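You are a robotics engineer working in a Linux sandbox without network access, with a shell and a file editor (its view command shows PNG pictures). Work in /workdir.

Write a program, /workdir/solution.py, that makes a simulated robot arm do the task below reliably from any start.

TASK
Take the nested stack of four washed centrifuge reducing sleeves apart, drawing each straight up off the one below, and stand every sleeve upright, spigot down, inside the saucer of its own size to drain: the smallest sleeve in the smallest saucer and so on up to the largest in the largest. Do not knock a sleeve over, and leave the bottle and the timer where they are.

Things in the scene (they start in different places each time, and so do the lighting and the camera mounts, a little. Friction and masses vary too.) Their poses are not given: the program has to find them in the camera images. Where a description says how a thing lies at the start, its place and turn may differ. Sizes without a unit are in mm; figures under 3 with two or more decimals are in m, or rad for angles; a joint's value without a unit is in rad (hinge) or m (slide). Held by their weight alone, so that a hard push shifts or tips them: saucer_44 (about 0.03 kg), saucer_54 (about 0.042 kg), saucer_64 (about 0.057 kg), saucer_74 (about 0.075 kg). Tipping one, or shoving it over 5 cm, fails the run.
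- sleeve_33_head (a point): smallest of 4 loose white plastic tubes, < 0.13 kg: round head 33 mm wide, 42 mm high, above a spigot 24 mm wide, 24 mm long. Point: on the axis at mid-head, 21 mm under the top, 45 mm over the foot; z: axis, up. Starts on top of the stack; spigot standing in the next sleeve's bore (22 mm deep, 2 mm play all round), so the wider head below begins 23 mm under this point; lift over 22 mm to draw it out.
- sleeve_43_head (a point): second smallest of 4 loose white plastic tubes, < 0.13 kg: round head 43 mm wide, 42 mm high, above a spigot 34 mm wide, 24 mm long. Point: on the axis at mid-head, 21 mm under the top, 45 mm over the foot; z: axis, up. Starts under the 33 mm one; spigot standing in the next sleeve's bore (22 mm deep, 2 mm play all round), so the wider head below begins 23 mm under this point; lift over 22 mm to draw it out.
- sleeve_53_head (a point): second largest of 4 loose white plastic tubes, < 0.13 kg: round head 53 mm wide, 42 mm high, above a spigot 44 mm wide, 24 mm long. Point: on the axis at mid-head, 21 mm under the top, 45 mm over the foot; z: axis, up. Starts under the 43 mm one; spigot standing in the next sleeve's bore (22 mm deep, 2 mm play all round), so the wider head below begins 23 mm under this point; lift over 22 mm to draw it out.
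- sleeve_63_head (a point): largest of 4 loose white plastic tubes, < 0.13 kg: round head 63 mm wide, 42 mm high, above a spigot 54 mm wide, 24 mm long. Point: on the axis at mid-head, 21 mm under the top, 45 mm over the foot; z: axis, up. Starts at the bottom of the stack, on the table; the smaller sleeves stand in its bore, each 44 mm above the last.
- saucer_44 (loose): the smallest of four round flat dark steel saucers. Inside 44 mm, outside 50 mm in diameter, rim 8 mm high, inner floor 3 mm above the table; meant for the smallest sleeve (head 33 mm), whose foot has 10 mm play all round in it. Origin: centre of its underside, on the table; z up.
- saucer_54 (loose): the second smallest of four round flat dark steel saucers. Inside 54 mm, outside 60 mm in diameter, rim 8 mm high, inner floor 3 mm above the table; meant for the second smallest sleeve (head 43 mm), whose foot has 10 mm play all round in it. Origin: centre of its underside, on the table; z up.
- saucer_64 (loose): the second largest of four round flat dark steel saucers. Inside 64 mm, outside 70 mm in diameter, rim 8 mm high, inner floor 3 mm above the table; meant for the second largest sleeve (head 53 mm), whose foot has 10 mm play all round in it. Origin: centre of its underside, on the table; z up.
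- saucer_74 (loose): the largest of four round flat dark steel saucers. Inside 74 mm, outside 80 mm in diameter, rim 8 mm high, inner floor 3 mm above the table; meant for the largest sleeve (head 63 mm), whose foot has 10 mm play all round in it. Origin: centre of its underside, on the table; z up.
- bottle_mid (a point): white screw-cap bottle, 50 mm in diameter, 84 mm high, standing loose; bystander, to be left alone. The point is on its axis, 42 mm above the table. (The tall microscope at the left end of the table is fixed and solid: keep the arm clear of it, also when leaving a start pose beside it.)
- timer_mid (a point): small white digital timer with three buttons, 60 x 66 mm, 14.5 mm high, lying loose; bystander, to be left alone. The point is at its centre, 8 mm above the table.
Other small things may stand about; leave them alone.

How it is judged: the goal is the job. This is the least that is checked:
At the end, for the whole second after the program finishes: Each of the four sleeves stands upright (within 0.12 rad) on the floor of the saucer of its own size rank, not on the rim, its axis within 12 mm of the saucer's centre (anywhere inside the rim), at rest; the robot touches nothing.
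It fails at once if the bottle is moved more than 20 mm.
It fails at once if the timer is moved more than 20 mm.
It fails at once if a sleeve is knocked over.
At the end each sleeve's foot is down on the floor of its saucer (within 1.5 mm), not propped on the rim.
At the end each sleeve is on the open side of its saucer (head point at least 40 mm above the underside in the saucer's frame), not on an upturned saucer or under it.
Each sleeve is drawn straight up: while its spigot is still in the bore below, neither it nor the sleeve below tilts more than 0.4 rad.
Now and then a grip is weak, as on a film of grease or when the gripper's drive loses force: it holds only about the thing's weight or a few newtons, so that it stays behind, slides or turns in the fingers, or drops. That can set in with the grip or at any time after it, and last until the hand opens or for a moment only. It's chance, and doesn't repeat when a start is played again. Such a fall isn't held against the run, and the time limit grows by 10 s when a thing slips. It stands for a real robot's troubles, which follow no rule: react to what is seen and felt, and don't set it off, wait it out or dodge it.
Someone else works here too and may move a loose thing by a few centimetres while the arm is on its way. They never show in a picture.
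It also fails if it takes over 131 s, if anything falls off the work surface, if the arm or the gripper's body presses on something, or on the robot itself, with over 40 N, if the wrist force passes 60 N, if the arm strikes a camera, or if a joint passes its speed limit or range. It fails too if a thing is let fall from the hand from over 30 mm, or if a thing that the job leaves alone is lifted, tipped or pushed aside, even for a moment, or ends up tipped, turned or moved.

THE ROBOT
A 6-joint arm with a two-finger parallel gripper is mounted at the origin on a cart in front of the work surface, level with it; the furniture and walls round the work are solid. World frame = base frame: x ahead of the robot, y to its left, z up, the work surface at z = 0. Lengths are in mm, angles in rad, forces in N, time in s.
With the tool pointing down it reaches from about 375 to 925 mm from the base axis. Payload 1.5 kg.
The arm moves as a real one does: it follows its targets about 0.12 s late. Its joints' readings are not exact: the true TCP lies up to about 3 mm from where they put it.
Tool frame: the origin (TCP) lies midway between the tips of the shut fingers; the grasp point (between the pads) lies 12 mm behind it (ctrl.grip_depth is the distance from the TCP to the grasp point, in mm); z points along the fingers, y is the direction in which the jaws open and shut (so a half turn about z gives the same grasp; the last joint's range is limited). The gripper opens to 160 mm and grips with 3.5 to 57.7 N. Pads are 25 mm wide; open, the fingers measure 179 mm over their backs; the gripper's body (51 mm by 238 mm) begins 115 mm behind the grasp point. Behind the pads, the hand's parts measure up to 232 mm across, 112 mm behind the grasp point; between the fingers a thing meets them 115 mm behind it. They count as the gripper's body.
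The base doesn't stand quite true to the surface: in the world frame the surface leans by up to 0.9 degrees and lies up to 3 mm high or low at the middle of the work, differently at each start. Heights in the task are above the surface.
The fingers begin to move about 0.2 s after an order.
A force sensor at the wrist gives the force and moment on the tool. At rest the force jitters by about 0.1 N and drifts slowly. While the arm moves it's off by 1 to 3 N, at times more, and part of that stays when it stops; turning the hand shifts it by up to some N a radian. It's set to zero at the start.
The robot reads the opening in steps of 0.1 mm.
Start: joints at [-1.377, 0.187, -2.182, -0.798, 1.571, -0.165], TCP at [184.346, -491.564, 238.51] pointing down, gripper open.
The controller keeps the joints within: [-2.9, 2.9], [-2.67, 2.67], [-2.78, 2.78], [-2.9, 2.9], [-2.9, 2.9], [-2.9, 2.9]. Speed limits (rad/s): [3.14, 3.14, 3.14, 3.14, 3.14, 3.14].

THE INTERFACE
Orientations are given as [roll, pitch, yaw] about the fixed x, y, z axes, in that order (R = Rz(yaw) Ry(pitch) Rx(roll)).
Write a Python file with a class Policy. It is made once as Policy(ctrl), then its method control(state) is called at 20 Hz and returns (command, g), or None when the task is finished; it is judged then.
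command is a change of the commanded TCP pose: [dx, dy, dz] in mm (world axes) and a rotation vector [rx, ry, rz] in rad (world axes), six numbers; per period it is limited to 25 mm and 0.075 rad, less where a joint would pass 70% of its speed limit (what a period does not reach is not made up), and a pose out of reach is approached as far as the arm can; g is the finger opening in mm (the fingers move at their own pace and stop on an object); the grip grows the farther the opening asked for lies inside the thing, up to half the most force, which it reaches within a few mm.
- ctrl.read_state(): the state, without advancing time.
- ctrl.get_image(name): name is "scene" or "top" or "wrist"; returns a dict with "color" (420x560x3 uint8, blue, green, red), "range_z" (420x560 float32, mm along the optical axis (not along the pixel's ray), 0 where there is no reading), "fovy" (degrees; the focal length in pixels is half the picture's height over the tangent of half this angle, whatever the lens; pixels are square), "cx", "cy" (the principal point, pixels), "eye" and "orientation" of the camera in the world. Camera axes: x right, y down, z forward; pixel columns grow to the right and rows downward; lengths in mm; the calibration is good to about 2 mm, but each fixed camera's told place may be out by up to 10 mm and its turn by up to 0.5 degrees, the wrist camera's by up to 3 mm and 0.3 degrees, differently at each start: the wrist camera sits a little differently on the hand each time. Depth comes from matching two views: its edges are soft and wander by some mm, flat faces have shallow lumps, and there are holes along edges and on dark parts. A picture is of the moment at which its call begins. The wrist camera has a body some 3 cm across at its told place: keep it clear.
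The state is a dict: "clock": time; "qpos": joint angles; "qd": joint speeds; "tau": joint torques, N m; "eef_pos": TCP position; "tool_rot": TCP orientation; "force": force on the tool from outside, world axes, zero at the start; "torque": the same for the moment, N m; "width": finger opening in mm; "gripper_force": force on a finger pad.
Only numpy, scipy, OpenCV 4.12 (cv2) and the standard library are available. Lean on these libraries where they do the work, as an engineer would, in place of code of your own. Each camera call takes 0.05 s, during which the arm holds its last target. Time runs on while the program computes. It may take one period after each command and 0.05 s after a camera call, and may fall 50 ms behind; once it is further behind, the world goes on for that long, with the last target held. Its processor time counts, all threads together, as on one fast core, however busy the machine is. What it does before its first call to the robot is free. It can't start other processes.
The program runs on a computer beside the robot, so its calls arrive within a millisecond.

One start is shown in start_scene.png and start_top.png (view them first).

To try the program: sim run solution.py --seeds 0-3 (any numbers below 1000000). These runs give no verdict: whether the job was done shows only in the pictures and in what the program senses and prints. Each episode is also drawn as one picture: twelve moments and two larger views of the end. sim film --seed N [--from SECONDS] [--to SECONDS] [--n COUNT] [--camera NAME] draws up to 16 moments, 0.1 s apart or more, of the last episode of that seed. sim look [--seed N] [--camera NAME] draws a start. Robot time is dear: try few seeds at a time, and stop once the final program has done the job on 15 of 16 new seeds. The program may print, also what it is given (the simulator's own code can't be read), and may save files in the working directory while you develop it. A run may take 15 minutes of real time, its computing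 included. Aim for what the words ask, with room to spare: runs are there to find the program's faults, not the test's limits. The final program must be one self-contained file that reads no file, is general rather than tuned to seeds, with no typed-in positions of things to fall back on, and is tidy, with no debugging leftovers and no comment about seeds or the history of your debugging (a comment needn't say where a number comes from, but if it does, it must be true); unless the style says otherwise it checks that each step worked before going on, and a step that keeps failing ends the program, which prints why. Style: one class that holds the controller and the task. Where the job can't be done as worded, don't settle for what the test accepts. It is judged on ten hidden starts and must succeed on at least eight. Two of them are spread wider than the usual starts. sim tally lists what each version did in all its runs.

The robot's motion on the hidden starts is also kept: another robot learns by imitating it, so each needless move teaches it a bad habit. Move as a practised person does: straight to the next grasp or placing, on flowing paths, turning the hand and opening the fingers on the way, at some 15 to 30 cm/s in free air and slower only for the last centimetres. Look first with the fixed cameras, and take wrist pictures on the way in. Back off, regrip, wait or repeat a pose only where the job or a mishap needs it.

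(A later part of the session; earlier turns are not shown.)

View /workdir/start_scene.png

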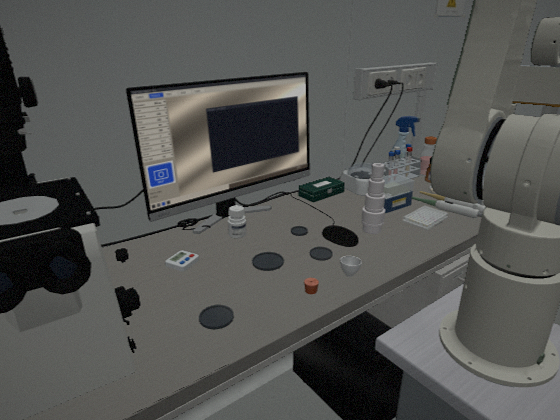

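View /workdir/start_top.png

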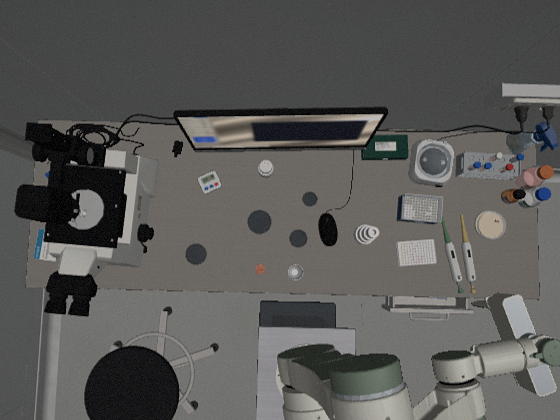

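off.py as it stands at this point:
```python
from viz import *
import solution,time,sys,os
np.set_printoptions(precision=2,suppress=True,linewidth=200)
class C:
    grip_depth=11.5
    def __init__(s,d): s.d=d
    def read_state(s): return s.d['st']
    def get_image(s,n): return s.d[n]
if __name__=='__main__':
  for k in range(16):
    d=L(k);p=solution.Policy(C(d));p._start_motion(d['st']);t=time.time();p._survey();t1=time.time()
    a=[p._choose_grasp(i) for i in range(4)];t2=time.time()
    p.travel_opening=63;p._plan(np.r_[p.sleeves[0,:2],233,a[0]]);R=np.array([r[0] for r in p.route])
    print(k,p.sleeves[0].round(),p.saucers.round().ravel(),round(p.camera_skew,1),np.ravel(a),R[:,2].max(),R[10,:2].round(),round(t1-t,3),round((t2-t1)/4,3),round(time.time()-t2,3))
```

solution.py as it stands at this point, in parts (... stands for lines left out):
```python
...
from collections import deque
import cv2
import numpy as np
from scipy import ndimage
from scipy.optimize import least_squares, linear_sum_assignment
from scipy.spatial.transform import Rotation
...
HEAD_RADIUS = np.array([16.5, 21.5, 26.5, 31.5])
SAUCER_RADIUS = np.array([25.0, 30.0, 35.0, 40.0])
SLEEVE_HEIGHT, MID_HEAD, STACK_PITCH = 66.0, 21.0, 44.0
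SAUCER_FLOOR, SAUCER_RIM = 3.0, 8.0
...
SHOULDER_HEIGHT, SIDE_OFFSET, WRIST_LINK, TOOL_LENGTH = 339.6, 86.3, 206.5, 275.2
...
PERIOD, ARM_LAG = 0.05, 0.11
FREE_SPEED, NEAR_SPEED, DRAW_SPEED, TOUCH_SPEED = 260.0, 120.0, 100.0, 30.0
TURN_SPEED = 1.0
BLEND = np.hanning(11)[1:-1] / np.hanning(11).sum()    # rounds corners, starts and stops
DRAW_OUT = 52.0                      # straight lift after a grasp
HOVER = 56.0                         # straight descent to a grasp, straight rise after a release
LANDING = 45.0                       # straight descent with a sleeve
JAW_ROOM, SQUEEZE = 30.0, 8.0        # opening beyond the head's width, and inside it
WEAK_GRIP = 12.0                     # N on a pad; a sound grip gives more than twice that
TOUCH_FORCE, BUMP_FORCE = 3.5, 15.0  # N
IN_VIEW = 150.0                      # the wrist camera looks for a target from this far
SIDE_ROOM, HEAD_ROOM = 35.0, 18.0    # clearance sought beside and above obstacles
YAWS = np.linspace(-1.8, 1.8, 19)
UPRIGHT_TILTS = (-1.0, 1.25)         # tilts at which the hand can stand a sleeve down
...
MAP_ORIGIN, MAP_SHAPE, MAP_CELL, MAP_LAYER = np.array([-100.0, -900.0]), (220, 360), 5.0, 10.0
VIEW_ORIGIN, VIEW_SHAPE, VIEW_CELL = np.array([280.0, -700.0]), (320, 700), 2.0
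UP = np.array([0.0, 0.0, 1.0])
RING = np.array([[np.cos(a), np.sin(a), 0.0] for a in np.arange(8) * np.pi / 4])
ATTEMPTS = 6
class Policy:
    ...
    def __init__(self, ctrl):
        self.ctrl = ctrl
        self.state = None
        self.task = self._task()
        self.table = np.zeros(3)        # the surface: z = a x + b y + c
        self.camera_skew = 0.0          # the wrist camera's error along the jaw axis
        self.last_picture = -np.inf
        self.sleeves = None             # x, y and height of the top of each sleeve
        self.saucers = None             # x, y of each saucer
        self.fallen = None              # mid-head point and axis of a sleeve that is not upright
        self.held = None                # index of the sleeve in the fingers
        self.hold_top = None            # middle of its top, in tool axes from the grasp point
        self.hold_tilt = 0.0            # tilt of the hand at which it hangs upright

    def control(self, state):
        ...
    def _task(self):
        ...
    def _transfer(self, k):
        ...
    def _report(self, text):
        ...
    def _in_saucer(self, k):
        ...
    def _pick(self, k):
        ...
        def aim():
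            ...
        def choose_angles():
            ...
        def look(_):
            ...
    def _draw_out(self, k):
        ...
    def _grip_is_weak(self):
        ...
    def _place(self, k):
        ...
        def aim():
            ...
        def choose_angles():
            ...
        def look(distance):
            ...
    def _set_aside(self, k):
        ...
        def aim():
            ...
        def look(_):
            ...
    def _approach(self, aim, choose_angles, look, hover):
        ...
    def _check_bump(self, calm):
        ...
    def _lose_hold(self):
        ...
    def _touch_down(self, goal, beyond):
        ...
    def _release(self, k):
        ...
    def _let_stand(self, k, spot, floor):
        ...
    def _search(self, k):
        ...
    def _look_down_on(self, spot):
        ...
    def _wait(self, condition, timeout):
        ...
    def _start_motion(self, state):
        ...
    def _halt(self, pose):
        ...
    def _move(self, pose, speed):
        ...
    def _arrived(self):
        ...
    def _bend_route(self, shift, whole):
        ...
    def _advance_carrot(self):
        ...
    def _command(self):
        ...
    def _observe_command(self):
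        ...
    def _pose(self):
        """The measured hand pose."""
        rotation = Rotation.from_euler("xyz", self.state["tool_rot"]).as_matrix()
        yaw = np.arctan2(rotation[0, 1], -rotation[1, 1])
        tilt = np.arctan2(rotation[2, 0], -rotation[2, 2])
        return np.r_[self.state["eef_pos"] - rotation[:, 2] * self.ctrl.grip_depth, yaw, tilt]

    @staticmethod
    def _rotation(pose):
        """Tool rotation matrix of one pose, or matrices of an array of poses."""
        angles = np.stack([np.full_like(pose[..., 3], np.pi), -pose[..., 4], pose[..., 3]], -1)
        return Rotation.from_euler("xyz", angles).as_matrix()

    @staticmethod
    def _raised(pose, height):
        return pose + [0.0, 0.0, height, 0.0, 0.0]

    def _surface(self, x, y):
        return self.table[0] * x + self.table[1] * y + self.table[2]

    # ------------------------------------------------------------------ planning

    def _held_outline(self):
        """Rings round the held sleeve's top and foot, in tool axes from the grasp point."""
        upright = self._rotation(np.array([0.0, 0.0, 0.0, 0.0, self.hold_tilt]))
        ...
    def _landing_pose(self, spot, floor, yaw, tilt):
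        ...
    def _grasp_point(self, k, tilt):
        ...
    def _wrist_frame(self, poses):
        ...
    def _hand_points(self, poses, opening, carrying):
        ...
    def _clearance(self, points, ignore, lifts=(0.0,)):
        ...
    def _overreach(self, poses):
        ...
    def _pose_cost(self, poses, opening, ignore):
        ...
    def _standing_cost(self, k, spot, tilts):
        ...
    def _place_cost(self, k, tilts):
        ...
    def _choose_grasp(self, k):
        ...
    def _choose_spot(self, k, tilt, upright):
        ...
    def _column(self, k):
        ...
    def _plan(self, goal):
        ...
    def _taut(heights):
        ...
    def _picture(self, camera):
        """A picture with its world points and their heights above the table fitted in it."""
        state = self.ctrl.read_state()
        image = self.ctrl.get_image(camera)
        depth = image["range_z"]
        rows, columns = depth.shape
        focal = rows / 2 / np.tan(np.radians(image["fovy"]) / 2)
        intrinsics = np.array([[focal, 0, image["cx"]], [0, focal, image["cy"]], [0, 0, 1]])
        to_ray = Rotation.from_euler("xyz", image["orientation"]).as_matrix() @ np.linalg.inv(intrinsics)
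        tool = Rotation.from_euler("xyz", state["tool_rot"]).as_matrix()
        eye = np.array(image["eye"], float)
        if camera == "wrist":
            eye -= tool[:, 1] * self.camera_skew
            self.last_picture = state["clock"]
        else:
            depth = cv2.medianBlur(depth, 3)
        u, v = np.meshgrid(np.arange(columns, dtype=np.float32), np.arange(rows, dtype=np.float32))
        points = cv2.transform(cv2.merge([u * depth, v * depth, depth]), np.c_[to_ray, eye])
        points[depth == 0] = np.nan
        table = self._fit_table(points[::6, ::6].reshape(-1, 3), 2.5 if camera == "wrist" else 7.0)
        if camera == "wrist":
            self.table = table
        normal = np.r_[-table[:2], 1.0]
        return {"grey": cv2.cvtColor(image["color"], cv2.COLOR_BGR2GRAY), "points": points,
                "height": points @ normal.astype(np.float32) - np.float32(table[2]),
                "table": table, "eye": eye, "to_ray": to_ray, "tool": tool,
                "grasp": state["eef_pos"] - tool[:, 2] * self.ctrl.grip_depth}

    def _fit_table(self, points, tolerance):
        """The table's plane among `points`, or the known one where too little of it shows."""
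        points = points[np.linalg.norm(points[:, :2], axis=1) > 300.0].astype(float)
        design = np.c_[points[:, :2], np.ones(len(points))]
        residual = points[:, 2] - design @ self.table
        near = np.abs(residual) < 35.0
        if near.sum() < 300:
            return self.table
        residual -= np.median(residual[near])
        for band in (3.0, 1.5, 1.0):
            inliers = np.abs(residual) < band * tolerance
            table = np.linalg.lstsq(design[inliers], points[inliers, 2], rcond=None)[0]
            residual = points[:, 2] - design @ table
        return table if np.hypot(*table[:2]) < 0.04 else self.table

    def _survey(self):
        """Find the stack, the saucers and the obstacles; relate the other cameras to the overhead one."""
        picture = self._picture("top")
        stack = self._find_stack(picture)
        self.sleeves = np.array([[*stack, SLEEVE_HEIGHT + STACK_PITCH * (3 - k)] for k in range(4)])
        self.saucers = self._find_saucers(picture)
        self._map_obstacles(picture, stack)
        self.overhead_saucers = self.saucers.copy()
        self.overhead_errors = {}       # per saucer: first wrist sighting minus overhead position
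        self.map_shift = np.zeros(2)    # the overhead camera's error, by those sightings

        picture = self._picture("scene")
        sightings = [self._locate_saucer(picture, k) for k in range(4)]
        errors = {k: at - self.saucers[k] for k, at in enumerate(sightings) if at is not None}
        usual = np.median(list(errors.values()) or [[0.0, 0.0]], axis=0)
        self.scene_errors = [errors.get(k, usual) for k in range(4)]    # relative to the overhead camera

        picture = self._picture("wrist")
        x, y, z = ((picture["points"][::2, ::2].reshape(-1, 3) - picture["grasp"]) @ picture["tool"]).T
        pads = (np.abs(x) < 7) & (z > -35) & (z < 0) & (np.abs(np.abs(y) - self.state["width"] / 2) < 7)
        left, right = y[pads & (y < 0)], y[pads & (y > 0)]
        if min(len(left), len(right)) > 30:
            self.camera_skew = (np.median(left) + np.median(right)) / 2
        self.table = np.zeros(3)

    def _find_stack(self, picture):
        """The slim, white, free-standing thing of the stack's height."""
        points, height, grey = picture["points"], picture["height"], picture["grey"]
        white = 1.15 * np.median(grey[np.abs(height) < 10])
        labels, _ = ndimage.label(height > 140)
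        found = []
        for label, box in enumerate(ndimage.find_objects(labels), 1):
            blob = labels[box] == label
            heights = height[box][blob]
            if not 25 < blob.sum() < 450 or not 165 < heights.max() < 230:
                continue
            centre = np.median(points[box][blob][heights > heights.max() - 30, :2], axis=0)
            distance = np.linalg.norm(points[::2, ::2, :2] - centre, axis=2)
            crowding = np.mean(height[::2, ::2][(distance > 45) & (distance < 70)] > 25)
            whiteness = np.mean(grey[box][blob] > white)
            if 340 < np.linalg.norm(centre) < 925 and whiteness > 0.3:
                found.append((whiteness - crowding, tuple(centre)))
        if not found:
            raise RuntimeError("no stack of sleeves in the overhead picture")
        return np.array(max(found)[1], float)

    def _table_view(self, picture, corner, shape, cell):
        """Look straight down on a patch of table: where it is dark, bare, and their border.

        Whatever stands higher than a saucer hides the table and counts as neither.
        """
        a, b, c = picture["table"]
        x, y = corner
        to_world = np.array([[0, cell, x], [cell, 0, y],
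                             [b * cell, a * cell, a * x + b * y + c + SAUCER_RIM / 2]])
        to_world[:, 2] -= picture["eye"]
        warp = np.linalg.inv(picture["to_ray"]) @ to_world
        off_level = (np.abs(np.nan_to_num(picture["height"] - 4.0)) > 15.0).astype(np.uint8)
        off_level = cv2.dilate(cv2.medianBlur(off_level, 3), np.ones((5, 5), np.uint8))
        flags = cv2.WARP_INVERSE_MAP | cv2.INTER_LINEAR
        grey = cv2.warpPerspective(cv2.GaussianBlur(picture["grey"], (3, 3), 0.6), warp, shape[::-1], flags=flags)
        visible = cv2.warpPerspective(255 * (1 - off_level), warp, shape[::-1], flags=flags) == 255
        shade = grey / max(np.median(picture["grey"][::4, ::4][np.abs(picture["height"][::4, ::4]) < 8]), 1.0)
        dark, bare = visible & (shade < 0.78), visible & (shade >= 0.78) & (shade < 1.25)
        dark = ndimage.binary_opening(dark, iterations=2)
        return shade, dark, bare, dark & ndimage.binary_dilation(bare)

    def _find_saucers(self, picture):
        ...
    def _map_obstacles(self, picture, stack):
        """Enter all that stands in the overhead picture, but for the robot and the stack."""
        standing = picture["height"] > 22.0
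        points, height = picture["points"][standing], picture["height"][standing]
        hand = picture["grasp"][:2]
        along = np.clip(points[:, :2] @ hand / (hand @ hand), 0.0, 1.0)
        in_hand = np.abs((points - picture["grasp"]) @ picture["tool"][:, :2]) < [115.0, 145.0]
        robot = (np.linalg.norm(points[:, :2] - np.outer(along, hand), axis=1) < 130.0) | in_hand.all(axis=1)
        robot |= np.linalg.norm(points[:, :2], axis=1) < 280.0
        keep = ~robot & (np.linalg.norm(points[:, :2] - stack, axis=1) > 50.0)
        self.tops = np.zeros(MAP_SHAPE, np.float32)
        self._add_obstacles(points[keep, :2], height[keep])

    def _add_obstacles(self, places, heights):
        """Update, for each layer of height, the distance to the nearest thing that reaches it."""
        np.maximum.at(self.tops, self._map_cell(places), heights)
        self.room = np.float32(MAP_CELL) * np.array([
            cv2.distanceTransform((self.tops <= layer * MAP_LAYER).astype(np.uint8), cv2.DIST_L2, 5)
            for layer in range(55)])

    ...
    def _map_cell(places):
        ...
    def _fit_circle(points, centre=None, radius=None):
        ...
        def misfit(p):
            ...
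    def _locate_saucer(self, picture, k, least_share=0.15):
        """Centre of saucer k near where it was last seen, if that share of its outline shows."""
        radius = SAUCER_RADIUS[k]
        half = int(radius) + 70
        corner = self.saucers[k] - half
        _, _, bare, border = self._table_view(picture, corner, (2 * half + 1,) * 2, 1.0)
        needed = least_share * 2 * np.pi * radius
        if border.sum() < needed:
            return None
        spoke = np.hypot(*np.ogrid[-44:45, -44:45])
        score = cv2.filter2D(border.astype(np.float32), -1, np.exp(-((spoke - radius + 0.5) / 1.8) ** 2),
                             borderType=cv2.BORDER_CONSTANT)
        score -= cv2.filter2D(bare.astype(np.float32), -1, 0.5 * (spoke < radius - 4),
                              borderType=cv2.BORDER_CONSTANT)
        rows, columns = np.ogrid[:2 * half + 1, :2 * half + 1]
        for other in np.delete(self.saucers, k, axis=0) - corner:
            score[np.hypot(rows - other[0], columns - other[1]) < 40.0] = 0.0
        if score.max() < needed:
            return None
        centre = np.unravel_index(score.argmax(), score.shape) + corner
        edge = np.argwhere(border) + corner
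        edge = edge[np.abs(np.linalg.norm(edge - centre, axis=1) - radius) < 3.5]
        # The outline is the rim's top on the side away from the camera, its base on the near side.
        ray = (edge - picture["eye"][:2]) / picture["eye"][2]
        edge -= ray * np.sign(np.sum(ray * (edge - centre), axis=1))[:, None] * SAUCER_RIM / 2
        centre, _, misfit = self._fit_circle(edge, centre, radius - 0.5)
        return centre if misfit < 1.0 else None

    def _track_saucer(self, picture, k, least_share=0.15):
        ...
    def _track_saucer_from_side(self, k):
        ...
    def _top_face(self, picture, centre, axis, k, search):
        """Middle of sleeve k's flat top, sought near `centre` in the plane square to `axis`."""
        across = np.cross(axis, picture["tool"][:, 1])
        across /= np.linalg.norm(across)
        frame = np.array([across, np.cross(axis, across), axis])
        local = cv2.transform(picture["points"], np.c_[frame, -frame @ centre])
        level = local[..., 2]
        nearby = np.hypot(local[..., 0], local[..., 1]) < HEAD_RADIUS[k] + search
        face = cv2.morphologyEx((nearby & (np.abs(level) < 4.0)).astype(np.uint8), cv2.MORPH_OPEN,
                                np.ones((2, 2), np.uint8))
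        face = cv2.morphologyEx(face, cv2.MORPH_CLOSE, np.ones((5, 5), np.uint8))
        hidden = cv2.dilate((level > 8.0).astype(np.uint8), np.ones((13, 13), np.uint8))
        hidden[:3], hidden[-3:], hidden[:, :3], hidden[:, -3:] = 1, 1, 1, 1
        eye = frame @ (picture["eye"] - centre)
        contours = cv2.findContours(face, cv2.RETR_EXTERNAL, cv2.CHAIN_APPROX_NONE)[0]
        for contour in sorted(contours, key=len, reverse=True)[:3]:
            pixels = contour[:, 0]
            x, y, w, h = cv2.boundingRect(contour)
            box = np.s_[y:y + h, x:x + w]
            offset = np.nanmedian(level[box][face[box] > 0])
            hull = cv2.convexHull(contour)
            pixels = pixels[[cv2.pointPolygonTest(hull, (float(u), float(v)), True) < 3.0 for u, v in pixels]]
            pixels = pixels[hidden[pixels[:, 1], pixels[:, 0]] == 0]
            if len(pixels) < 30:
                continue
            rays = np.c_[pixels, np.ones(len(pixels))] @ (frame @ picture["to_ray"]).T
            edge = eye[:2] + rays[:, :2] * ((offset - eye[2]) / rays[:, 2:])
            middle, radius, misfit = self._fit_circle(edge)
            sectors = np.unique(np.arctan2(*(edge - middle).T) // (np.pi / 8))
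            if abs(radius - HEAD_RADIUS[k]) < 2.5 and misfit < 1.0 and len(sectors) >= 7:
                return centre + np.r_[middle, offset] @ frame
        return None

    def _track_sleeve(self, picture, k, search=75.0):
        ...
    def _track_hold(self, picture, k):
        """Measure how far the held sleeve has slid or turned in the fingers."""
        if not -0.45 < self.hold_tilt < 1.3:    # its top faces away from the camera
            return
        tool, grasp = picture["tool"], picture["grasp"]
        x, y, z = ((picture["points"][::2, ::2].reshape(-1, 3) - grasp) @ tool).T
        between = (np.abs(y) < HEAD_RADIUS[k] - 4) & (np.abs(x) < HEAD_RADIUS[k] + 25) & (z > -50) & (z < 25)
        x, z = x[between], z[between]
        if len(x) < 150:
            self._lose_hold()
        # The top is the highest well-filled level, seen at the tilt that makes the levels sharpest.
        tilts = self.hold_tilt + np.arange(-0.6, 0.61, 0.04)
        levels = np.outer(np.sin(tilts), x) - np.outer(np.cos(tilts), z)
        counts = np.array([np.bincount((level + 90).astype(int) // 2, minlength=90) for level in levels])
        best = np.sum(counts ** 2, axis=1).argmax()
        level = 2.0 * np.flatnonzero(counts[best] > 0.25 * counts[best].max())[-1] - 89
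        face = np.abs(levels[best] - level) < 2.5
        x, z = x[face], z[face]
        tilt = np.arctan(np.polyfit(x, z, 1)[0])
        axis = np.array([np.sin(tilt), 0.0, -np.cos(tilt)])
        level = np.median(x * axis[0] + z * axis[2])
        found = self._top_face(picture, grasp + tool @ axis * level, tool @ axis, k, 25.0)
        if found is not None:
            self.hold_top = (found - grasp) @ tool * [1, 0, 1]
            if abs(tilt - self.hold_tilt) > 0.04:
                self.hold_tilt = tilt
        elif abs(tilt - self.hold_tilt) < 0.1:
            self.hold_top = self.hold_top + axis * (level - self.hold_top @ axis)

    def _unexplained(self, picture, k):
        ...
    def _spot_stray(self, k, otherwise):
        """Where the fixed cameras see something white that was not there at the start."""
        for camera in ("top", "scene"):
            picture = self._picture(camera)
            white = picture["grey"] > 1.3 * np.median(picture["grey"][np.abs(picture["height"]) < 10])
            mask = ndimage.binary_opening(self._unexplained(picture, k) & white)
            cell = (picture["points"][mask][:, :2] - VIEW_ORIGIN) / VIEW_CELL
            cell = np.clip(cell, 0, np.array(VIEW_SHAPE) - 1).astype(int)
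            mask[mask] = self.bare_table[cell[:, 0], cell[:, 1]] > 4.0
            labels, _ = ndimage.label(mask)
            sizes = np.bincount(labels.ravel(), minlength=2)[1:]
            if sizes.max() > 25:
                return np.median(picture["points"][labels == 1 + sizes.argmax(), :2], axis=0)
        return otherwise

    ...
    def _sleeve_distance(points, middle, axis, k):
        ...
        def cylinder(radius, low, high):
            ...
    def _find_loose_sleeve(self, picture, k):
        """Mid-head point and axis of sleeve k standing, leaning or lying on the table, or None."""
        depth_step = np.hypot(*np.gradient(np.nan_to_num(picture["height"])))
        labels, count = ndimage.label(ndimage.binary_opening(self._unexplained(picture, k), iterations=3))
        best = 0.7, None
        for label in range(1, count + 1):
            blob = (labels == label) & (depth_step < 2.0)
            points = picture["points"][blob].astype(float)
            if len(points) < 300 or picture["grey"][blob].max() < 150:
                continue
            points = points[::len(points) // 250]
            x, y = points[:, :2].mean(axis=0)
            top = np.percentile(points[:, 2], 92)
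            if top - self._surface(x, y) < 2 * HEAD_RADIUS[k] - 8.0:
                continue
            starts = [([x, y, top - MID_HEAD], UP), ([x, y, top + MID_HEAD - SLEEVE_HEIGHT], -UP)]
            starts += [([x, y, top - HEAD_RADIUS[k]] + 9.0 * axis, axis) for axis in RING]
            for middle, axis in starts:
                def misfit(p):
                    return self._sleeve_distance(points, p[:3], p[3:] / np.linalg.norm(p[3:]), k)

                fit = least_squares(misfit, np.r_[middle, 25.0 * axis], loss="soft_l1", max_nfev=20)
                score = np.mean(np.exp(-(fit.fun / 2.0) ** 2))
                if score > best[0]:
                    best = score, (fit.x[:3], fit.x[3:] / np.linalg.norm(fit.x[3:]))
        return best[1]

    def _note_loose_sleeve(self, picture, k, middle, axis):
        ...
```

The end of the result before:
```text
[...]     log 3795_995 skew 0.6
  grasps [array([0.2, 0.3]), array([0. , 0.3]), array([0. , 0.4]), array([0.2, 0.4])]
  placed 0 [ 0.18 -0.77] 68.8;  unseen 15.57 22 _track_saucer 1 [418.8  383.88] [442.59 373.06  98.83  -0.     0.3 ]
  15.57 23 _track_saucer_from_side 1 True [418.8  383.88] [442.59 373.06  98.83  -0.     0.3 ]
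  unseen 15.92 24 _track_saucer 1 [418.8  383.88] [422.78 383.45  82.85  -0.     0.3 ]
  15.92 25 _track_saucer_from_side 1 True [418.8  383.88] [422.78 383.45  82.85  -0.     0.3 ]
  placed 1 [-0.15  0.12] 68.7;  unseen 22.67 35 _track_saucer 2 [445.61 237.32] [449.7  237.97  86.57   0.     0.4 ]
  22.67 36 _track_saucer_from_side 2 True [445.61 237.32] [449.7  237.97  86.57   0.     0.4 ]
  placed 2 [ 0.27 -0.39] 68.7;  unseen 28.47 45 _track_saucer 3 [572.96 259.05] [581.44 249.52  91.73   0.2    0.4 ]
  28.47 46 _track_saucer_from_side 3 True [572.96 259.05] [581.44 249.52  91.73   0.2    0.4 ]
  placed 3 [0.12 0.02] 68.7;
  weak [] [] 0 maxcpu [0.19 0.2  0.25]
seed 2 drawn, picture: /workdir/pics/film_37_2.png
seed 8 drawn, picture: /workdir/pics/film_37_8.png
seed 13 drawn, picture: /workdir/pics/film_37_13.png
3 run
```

```bash
cd /workdir; cat > prof.py <<'E'
from off import *
import cProfile,pstats
key=sys.argv[1]
def P(i): return pickle.load(open('logs/%s/%s.pkl'%(key,i),'rb'))
log,ev,_=pickle.load(open('logs/%s.pkl'%key,'rb'))
st=P(0)[1];d={'st':st,'top':P(0)[2],'scene':P(1)[2],'wrist':P(2)[2]};p=solution.Policy(C(d));p._start_motion(st)
pics={i:P(i) for t,i,*_ in ev}
def run():
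  t0=time.process_time();p._survey();print('survey',time.process_time()-t0);li=None;T={}
  for t,i,n,k,r,x,po in ev:
    if i!=li: nm,d['st'],im=pics[i];d[nm]=im;t0=time.process_time();pic=p._picture(nm);li=i;T.setdefault('pic',[]).append(time.process_time()-t0)
    t0=time.process_time()
    if n=='_track_sleeve': p.sleeves[k]=x; q=p._track_sleeve(pic,k); y=p.sleeves[k]
    elif n=='_track_saucer': p.saucers[k]=x; q=p._track_saucer(pic,k); y=p.saucers[k]
    elif n=='_track_hold': p.hold_top,p.hold_tilt=x[0]+[1,0,0],x[1]; q=p._track_hold(pic,k); y=p.hold_top; x=x[0]
    else: continue
    T.setdefault(n,[]).append(time.process_time()-t0)
    if q!=r or np.abs(x-y).max()>.5: print('diff',t,i,n,k,r,q,y-x)
  print({n:(np.mean(v).round(3),np.max(v).round(3)) for n,v in T.items()})
pr=cProfile.Profile();pr.runcall(run)
if len(sys.argv)>2: pstats.Stats(pr).sort_stats('tottime').print_stats(16)
E
python3 prof.py 4110_1028 1 | cut -c1-170; env | grep -i thread; python3 show.py 4110_1028 l | awk '{print $1,$(NF-1)}' | awk '$2>0.06' | tr '\n' ';'
```

```text
survey 0.67515422
{'pic': (np.float64(0.007), np.float64(0.009)), '_track_saucer': (np.float64(0.034), np.float64(0.043)), '_track_sleeve': (np.float64(0.013), np.float64(0.025)), '_track_
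         234985 function calls (234493 primitive calls) in 2.106 seconds

   Ordered by: internal time
   List reduced from 348 to 16 due to restriction <16>

   ncalls  tottime  percall  cumtime  percall filename:lineno(function)
       42    0.547    0.013    0.547    0.013 {filter2D}
     4892    0.200    0.000    0.201    0.000 {built-in method numpy.array}
        1    0.172    0.172    0.405    0.405 /workdir/solution.py:818(_add_obstacles)
       40    0.141    0.004    0.467    0.012 /workdir/solution.py:896(_top_face)
       48    0.111    0.002    0.303    0.006 /workdir/solution.py:674(_picture)
       88    0.047    0.001    0.047    0.001 {transform}
       20    0.045    0.002    0.301    0.015 /workdir/solution.py:941(_track_hold)
     6608    0.045    0.000    0.045    0.000 {method 'reduce' of 'numpy.ufunc' objects}
       56    0.040    0.001    0.040    0.001 {distanceTransform}
       23    0.037    0.002    0.768    0.033 /workdir/solution.py:842(_locate_saucer)
       48    0.034    0.001    0.092    0.002 /workdir/solution.py:702(_fit_table)
       72    0.028    0.000    0.028    0.000 {built-in method scipy.ndimage._nd_image.binary_erosion}
       48    0.023    0.000    0.023    0.000 {merge}
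       48    0.021    0.000    0.021    0.000 {warpPerspective}


0.00 1.858;3.83 0.164;6.58 0.184;7.28 0.204;7.63 0.087;7.98 0.071;10.03 0.076;10.73 0.085;12.43 0.128;13.03 0.104;13.38 0.064;13.73 0.194;14.08 0.062;16.73 0.072;17.08 0.070;17.43 0.090;18.73 0.103;20.03 0.075;20.38 0.082;20.73 0.173;27.33 0.078;27.68 0.104;28.03 0.084;
```

```bash
cd /workdir; wc -l solution.py; grep -n "    def " solution.py | awk -F'def ' '{print $2}' | cut -d'(' -f1 | sort | uniq -d; python3 - <<'E'
s=open('solution.py').read()
def rep(a,b):
    global s
    assert s.count(a)==1,a
    s=s.replace(a,b)
def between(a,b,new):
    global s
    i=s.index(a);j=s.index(b,i) if b else len(s);s=s[:i]+new+s[j:]
between('        self.room = np.float32(MAP_CELL)','    @staticmethod\n    def _map_cell','''        for layer, room in enumerate(self.room):
            clear = (self.tops <= layer * MAP_LAYER).astype(np.uint8)
            room[:] = np.minimum(MAP_CELL * cv2.distanceTransform(clear, cv2.DIST_L2, 5), 255)

''')
rep("        self.tops = np.zeros(MAP_SHAPE, np.float32)\n","")
rep("        self.sleeves = None ","""        self.tops = np.zeros(MAP_SHAPE, np.float32)           # height of the obstacles
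        self.room = np.full((55, *MAP_SHAPE), 255, np.uint8)  # distance to them, layer by layer
        self.sleeves = None """)
rep("        self.ctrl = ctrl\n","        cv2.setNumThreads(1)\n        self.ctrl = ctrl\n")
between('''        spoke = np.hypot(''','''        edge = np.argwhere(border) + corner''','''        # Vote for the centre on a 2 mm grid: border on the rim counts for, bare table inside against.
        spoke = 2.0 * np.hypot(*np.ogrid[-22:23, -22:23])
        score = sum(cv2.filter2D(cv2.resize(4 * mask.astype(np.float32), (half, half), interpolation=cv2.INTER_AREA),
                                 -1, weights, borderType=cv2.BORDER_CONSTANT)
                    for mask, weights in ((border, np.exp(-((spoke - radius + 0.5) / 2.2) ** 2)),
                                          (bare, -0.5 * (spoke < radius - 5))))
        rows, columns = np.ogrid[0.5:2 * half:2, 0.5:2 * half:2]
        for other in np.delete(self.saucers, k, axis=0) - corner:
            score[np.hypot(rows - other[0], columns - other[1]) < 40.0] = 0.0
        if score.max() < needed:
            return None
        centre = 2.0 * np.array(np.unravel_index(score.argmax(), score.shape)) + 0.5 + corner
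''')
rep("(2 * half + 1,) * 2, 1.0)","(2 * half, 2 * half), 1.0)")
rep("- radius) < 3.5]","- radius) < 4.0]")
rep('''        dark = ndimage.binary_opening(dark, iterations=2)
        return shade, dark, bare, dark & ndimage.binary_dilation(bare)''','''        cross = cv2.getStructuringElement(cv2.MORPH_CROSS, (3, 3))
        dark = cv2.morphologyEx(dark.view(np.uint8), cv2.MORPH_OPEN, cross, iterations=2) > 0
        return shade, dark, bare, dark & (cv2.dilate(bare.view(np.uint8), cross) > 0)''')
rep('''(np.abs(np.nan_to_num(picture["height"] - 4.0)) > 15.0).astype(np.uint8)''','''((picture["height"] > 19.0) | (picture["height"] < -11.0)).view(np.uint8)''')
rep('''shade = grey / max(np.median(picture["grey"][::4, ::4][np.abs(picture["height"][::4, ::4]) < 8]), 1.0)''','''shade = grey / self._table_grey(picture)''')
rep('''    def _table_view(''','''    @staticmethod
    def _table_grey(picture):
        level = picture["grey"][::4, ::4][np.abs(picture["height"][::4, ::4]) < 8.0]
        return np.float32(max(np.median(level), 1.0) if len(level) else 255.0)

    def _table_view(''')
rep('''1.15 * np.median(grey[np.abs(height) < 10])''','1.15 * self._table_grey(picture)')
rep('''1.3 * np.median(picture["grey"][np.abs(picture["height"]) < 10])''','1.3 * self._table_grey(picture)')
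rep('''picture["grey"][blob].max() < 150''','picture["grey"][blob].max() < 1.2 * self._table_grey(picture)')
between('        local = cv2.transform(picture["points"], np.c_[frame','            rays = np.c_[','''        reach = HEAD_RADIUS[k] + search
        corners = np.linalg.solve(picture["to_ray"], (centre + 1.1 * reach * RING @ frame - picture["eye"]).T)
        corners = corners[:2] / np.maximum(corners[2], 1.0)
        size = picture["grey"].shape[::-1]
        low, high = np.clip([corners.min(axis=1) - 10, corners.max(axis=1) + 10], 0, size).astype(int)
        if np.any(high - low < 20):
            return None
        local = cv2.transform(picture["points"][low[1]:high[1], low[0]:high[0]], np.c_[frame, -frame @ centre])
        level = local[..., 2]
        face = (local[..., 0] ** 2 + local[..., 1] ** 2 < reach ** 2) & (np.abs(level) < 4.0)
        face = cv2.morphologyEx(face.view(np.uint8), cv2.MORPH_OPEN, np.ones((2, 2), np.uint8), anchor=(0, 0))
        face = cv2.morphologyEx(face, cv2.MORPH_CLOSE, np.ones((5, 5), np.uint8))
        hidden = cv2.dilate((level > 8.0).view(np.uint8), np.ones((13, 13), np.uint8))
        hidden[:3], hidden[-3:], hidden[:, :3], hidden[:, -3:] = 1, 1, 1, 1
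        eye = frame @ (picture["eye"] - centre)
        contours = cv2.findContours(face, cv2.RETR_EXTERNAL, cv2.CHAIN_APPROX_NONE)[0]
        for contour in sorted(contours, key=len, reverse=True)[:3]:
            # Only the outer, unhidden stretches of the outline belong to the head's edge.
            inside = cv2.drawContours(np.zeros_like(face), [contour], 0, 1, cv2.FILLED)
            offset = np.nanmedian(level[(inside & face) > 0])
            outer = cv2.drawContours(np.zeros_like(face), [cv2.convexHull(contour)], 0, 1, 5)
            u, v = contour[:, 0].T
            pixels = contour[(outer[v, u] > 0) & (hidden[v, u] == 0), 0] + low
            if len(pixels) < 30:
                continue
''')
rep("cv2.MORPH_OPEN, np.ones((2, 2), np.uint8), anchor=(0, 0))","cv2.MORPH_OPEN, cv2.getStructuringElement(cv2.MORPH_CROSS, (3, 3)))")
rep('''        u, v = np.meshgrid(np.arange(columns, dtype=np.float32), np.arange(rows, dtype=np.float32))
        points = cv2.transform(cv2.merge([u * depth, v * depth, depth]), np.c_[to_ray, eye])
        points[depth == 0] = np.nan
''','''        u, v = np.arange(columns, dtype=np.float32), np.arange(rows, dtype=np.float32)[:, None]
        depth = np.where(depth > 0, depth, np.float32(np.nan))
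        points = cv2.transform(cv2.merge([u * depth, v * depth, depth]), np.c_[to_ray, eye])
''')
rep("points[::6, ::6]","points[::8, ::8]")
rep("if near.sum() < 300:","if near.sum() < 200:")
rep('''        normal = np.r_[-table[:2], 1.0]
        return {"grey"''','''        return {"grey"''')
rep('''points @ normal.astype(np.float32) - np.float32(table[2]),''','''cv2.transform(points, np.array([[-table[0], -table[1], 1.0, -table[2]]])),''')
rep('''x, y, z = ((picture["points"][::2, ::2].reshape(-1, 3) - grasp) @ tool).T''','''x, y, z = self._in_tool_axes(picture)''')
rep('''x, y, z = ((picture["points"][::2, ::2].reshape(-1, 3) - picture["grasp"]) @ picture["tool"]).T''','''x, y, z = self._in_tool_axes(picture)''')
rep('''    def _fit_table(''','''    @staticmethod
    def _in_tool_axes(picture):
        """A sample of the picture's points as x, y and z in tool axes from the grasp point."""
        turn = picture["tool"].T
        return cv2.transform(picture["points"][::2, ::2], np.c_[turn, -turn @ picture["grasp"]]).reshape(-1, 3).T

    def _fit_table(''')
rep('''        x, z = x[between], z[between]
        if len(x) < 150:''','''        x, z = x[between][::2], z[between][::2]
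        if len(x) < 75:''')
open('solution.py','w').write(s)
E
for k in 4110_1028 3797_1297 3795_995; do python3 prof.py $k ; done; python3 prof.py 4110_1028 1 | tail -22| cut -c1-150; python3 off.py | cut -c1-100 | head -4
```

```text
1048 solution.py
aim
choose_angles
look
misfit
survey 0.254253168
diff 3.8333 3 _track_sleeve 0 True True [ 0.61  0.14 -0.04]
diff 4.1833 4 _track_sleeve 0 True True [ 0.72  0.39 -0.03]
diff 4.5333 5 _track_sleeve 0 True True [ 0.61  0.43 -0.02]
diff 10.3833 16 _track_sleeve 1 True True [ 0.56  0.43 -0.07]
diff 10.7333 17 _track_sleeve 1 True True [ 0.65  0.41 -0.01]
diff 11.0833 18 _track_sleeve 1 True True [ 0.57  0.36 -0.02]
diff 16.3833 26 _track_sleeve 2 True True [ 0.52  0.6  -0.04]
diff 16.7333 27 _track_sleeve 2 True True [ 0.62  0.42 -0.01]
diff 17.0833 28 _track_sleeve 2 True True [ 0.6   0.41 -0.02]
diff 17.4333 29 _track_sleeve 2 True True [0.55 0.36 0.01]
diff 23.9833 38 _track_sleeve 3 True True [ 0.54  0.47 -0.02]
diff 24.3333 39 _track_sleeve 3 True True [ 0.54  0.5  -0.01]
{'pic': (np.float64(0.006), np.float64(0.008)), '_track_saucer': (np.float64(0.019), np.float64(0.024)), '_track_sleeve': (np.float64(0.013), np.float64(0.025)), '_track_hold': (np.float64(0.013), np.float64(0.015))}
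survey 0.284545976
diff 2.7417 3 _track_sleeve 0 True True [ 0.67 -0.16  0.1 ]
diff 3.0917 4 _track_sleeve 0 True True [0.66 0.28 0.01]
diff 3.4417 5 _track_sleeve 0 True True [ 0.67  0.39 -0.01]
diff 3.7917 6 _track_sleeve 0 True True [ 0.62  0.31 -0.04]
diff 5.0917 7 _track_sleeve 0 True True [ 0.52  0.3  -0.04]
diff 6.4917 9 _track_hold 0 None None [0.56 0.   0.02]
diff 10.3917 16 _track_sleeve 1 True True [ 0.63  0.44 -0.04]
diff 10.7417 17 _track_sleeve 1 True True [0.62 0.4  0.02]
diff 11.0917 18 _track_sleeve 1 True True [ 0.54  0.36 -0.01]
diff 17.2417 26 _track_sleeve 2 True True [ 0.71  0.39 -0.02]
diff 17.5917 27 _track_sleeve 2 True True [ 0.63  0.4  -0.02]
diff 17.9417 28 _track_sleeve 2 True True [ 0.6   0.31 -0.04]
diff 21.4417 33 _track_sleeve 2 True True [ 0.55  0.19 -0.03]
diff 22.4917 36 _track_sleeve 3 False True [ 0.65 -0.02 -0.4 ]
diff 22.8417 37 _track_sleeve 3 True True [ 0.72  0.36 -0.06]
diff 23.2 38 _track_sleeve 3 True True [ 0.68  0.42 -0.02]
diff 23.55 39 _track_sleeve 3 True True [0.61 0.39 0.01]
diff 24.9 40 _track_sleeve 3 True True [ 0.51  0.29 -0.  ]
diff 28.15 45 _track_sleeve 3 True True [ 0.51  0.3  -0.  ]
{'pic': (np.float64(0.005), np.float64(0.007)), '_track_saucer': (np.float64(0.021), np.float64(0.027)), '_track_sleeve': (np.float64(0.009), np.float64(0.019)), '_track_hold': (np.float64(0.012), np.float64(0.018))}
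survey 0.26122650000000003
diff 3.6167 3 _track_sleeve 0 True True [0.52 0.46 0.02]
diff 3.9667 4 _track_sleeve 0 True True [0.48 0.59 0.07]
diff 4.3167 5 _track_sleeve 0 True True [ 0.38  0.61 -0.06]
diff 4.6667 6 _track_sleeve 0 True True [0.34 0.55 0.04]
diff 7.2167 9 _track_hold 0 None None [0.53 0.   0.19]
diff 7.9167 11 _track_hold 0 None None [0.54 0.   0.21]
diff 8.2667 12 _track_hold 0 None None [0.52 0.   0.19]
diff 9.4167 13 _track_sleeve 0 True True [ 0.57  0.11 -0.02]
diff 11.3167 14 _track_sleeve 1 True True [ 0.55  0.19 -0.03]
diff 11.6667 15 _track_sleeve 1 True True [ 0.61  0.49 -0.04]
diff 12.0167 16 _track_sleeve 1 True True [0.54 0.49 0.01]
diff 12.3667 17 _track_sleeve 1 True True [0.52 0.47 0.09]
diff 18.6667 27 _track_sleeve 2 True True [ 0.5   0.53 -0.06]
diff 19.0167 28 _track_sleeve 2 True True [ 0.54  0.53 -0.01]
diff 19.3667 29 _track_sleeve 2 True True [ 0.52  0.53 -0.01]
diff 25.0167 38 _track_sleeve 3 True True [ 0.49  0.6  -0.07]
diff 25.3667 39 _track_sleeve 3 True True [ 0.49  0.61 -0.03]
diff 25.7167 40 _track_sleeve 3 True True [ 0.41  0.62 -0.01]
diff 26.0667 41 _track_sleeve 3 True True [ 0.37  0.54 -0.05]
{'pic': (np.float64(0.005), np.float64(0.008)), '_track_saucer': (np.float64(0.017), np.float64(0.027)), '_track_sleeve': (np.float64(0.015), np.float64(0.028)), '_track_hold': (np.float64(0.013), np.float64(0.018))}
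   Ordered by: internal time
   List reduced from 358 to 16 due to restriction <16>

   ncalls  tottime  percall  cumtime  percall filename:lineno(function)
       42    0.273    0.006    0.273    0.006 {filter2D}
      157    0.094    0.001    0.094    0.001 {transform}
       48    0.062    0.001    0.262    0.005 /workdir/solution.py:677(_picture)
       40    0.059    0.001    0.426    0.011 /workdir/solution.py:910(_top_face)
     6857    0.053    0.000    0.053    0.000 {method 'reduce' of 'numpy.ufunc' objects}
       56    0.037    0.001    0.037    0.001 {distanceTransform}
       48    0.036    0.001    0.036    0.001 {merge}
       48    0.029    0.001    0.029    0.001 {warpPerspective}
       48    0.029    0.001    0.079    0.002 /workdir/solution.py:710(_fit_table)
       20    0.025    0.001    0.253    0.013 /workdir/solution.py:960(_track_hold)
       23    0.019    0.001    0.463    0.020 /workdir/solution.py:855(_locate_saucer)
      104    0.018    0.000    0.018    0.000 {morphologyEx}
     1574    0.017    0.000    0.047    0.000 /workdir/solution.py:848(misfit)


0 [407. 272. 198.] [ 673.  104.  387.  417.  448. -151.  535.   64.] -2.1 [ 0.   0.3 -0.6  0.  -0.6 
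1 [572. 276. 198.] [ 414. -186.  448.  239.  386.  341.  666.  107.] 0.9 [-0.2  0.  -0.2  0.  -0.2  
2 [481. 341. 198.] [514.  49. 472. 173. 616.  26. 567. 316.] 0.8 [-0.2  0.   0.   0.  -0.2  0.1  1.2
3 [647. 175. 198.] [ 416.  362.  656.  279.  605.  -44.  423. -180.] 0.1 [-0.2  0.3 -0.2  0.4 -0.2
```

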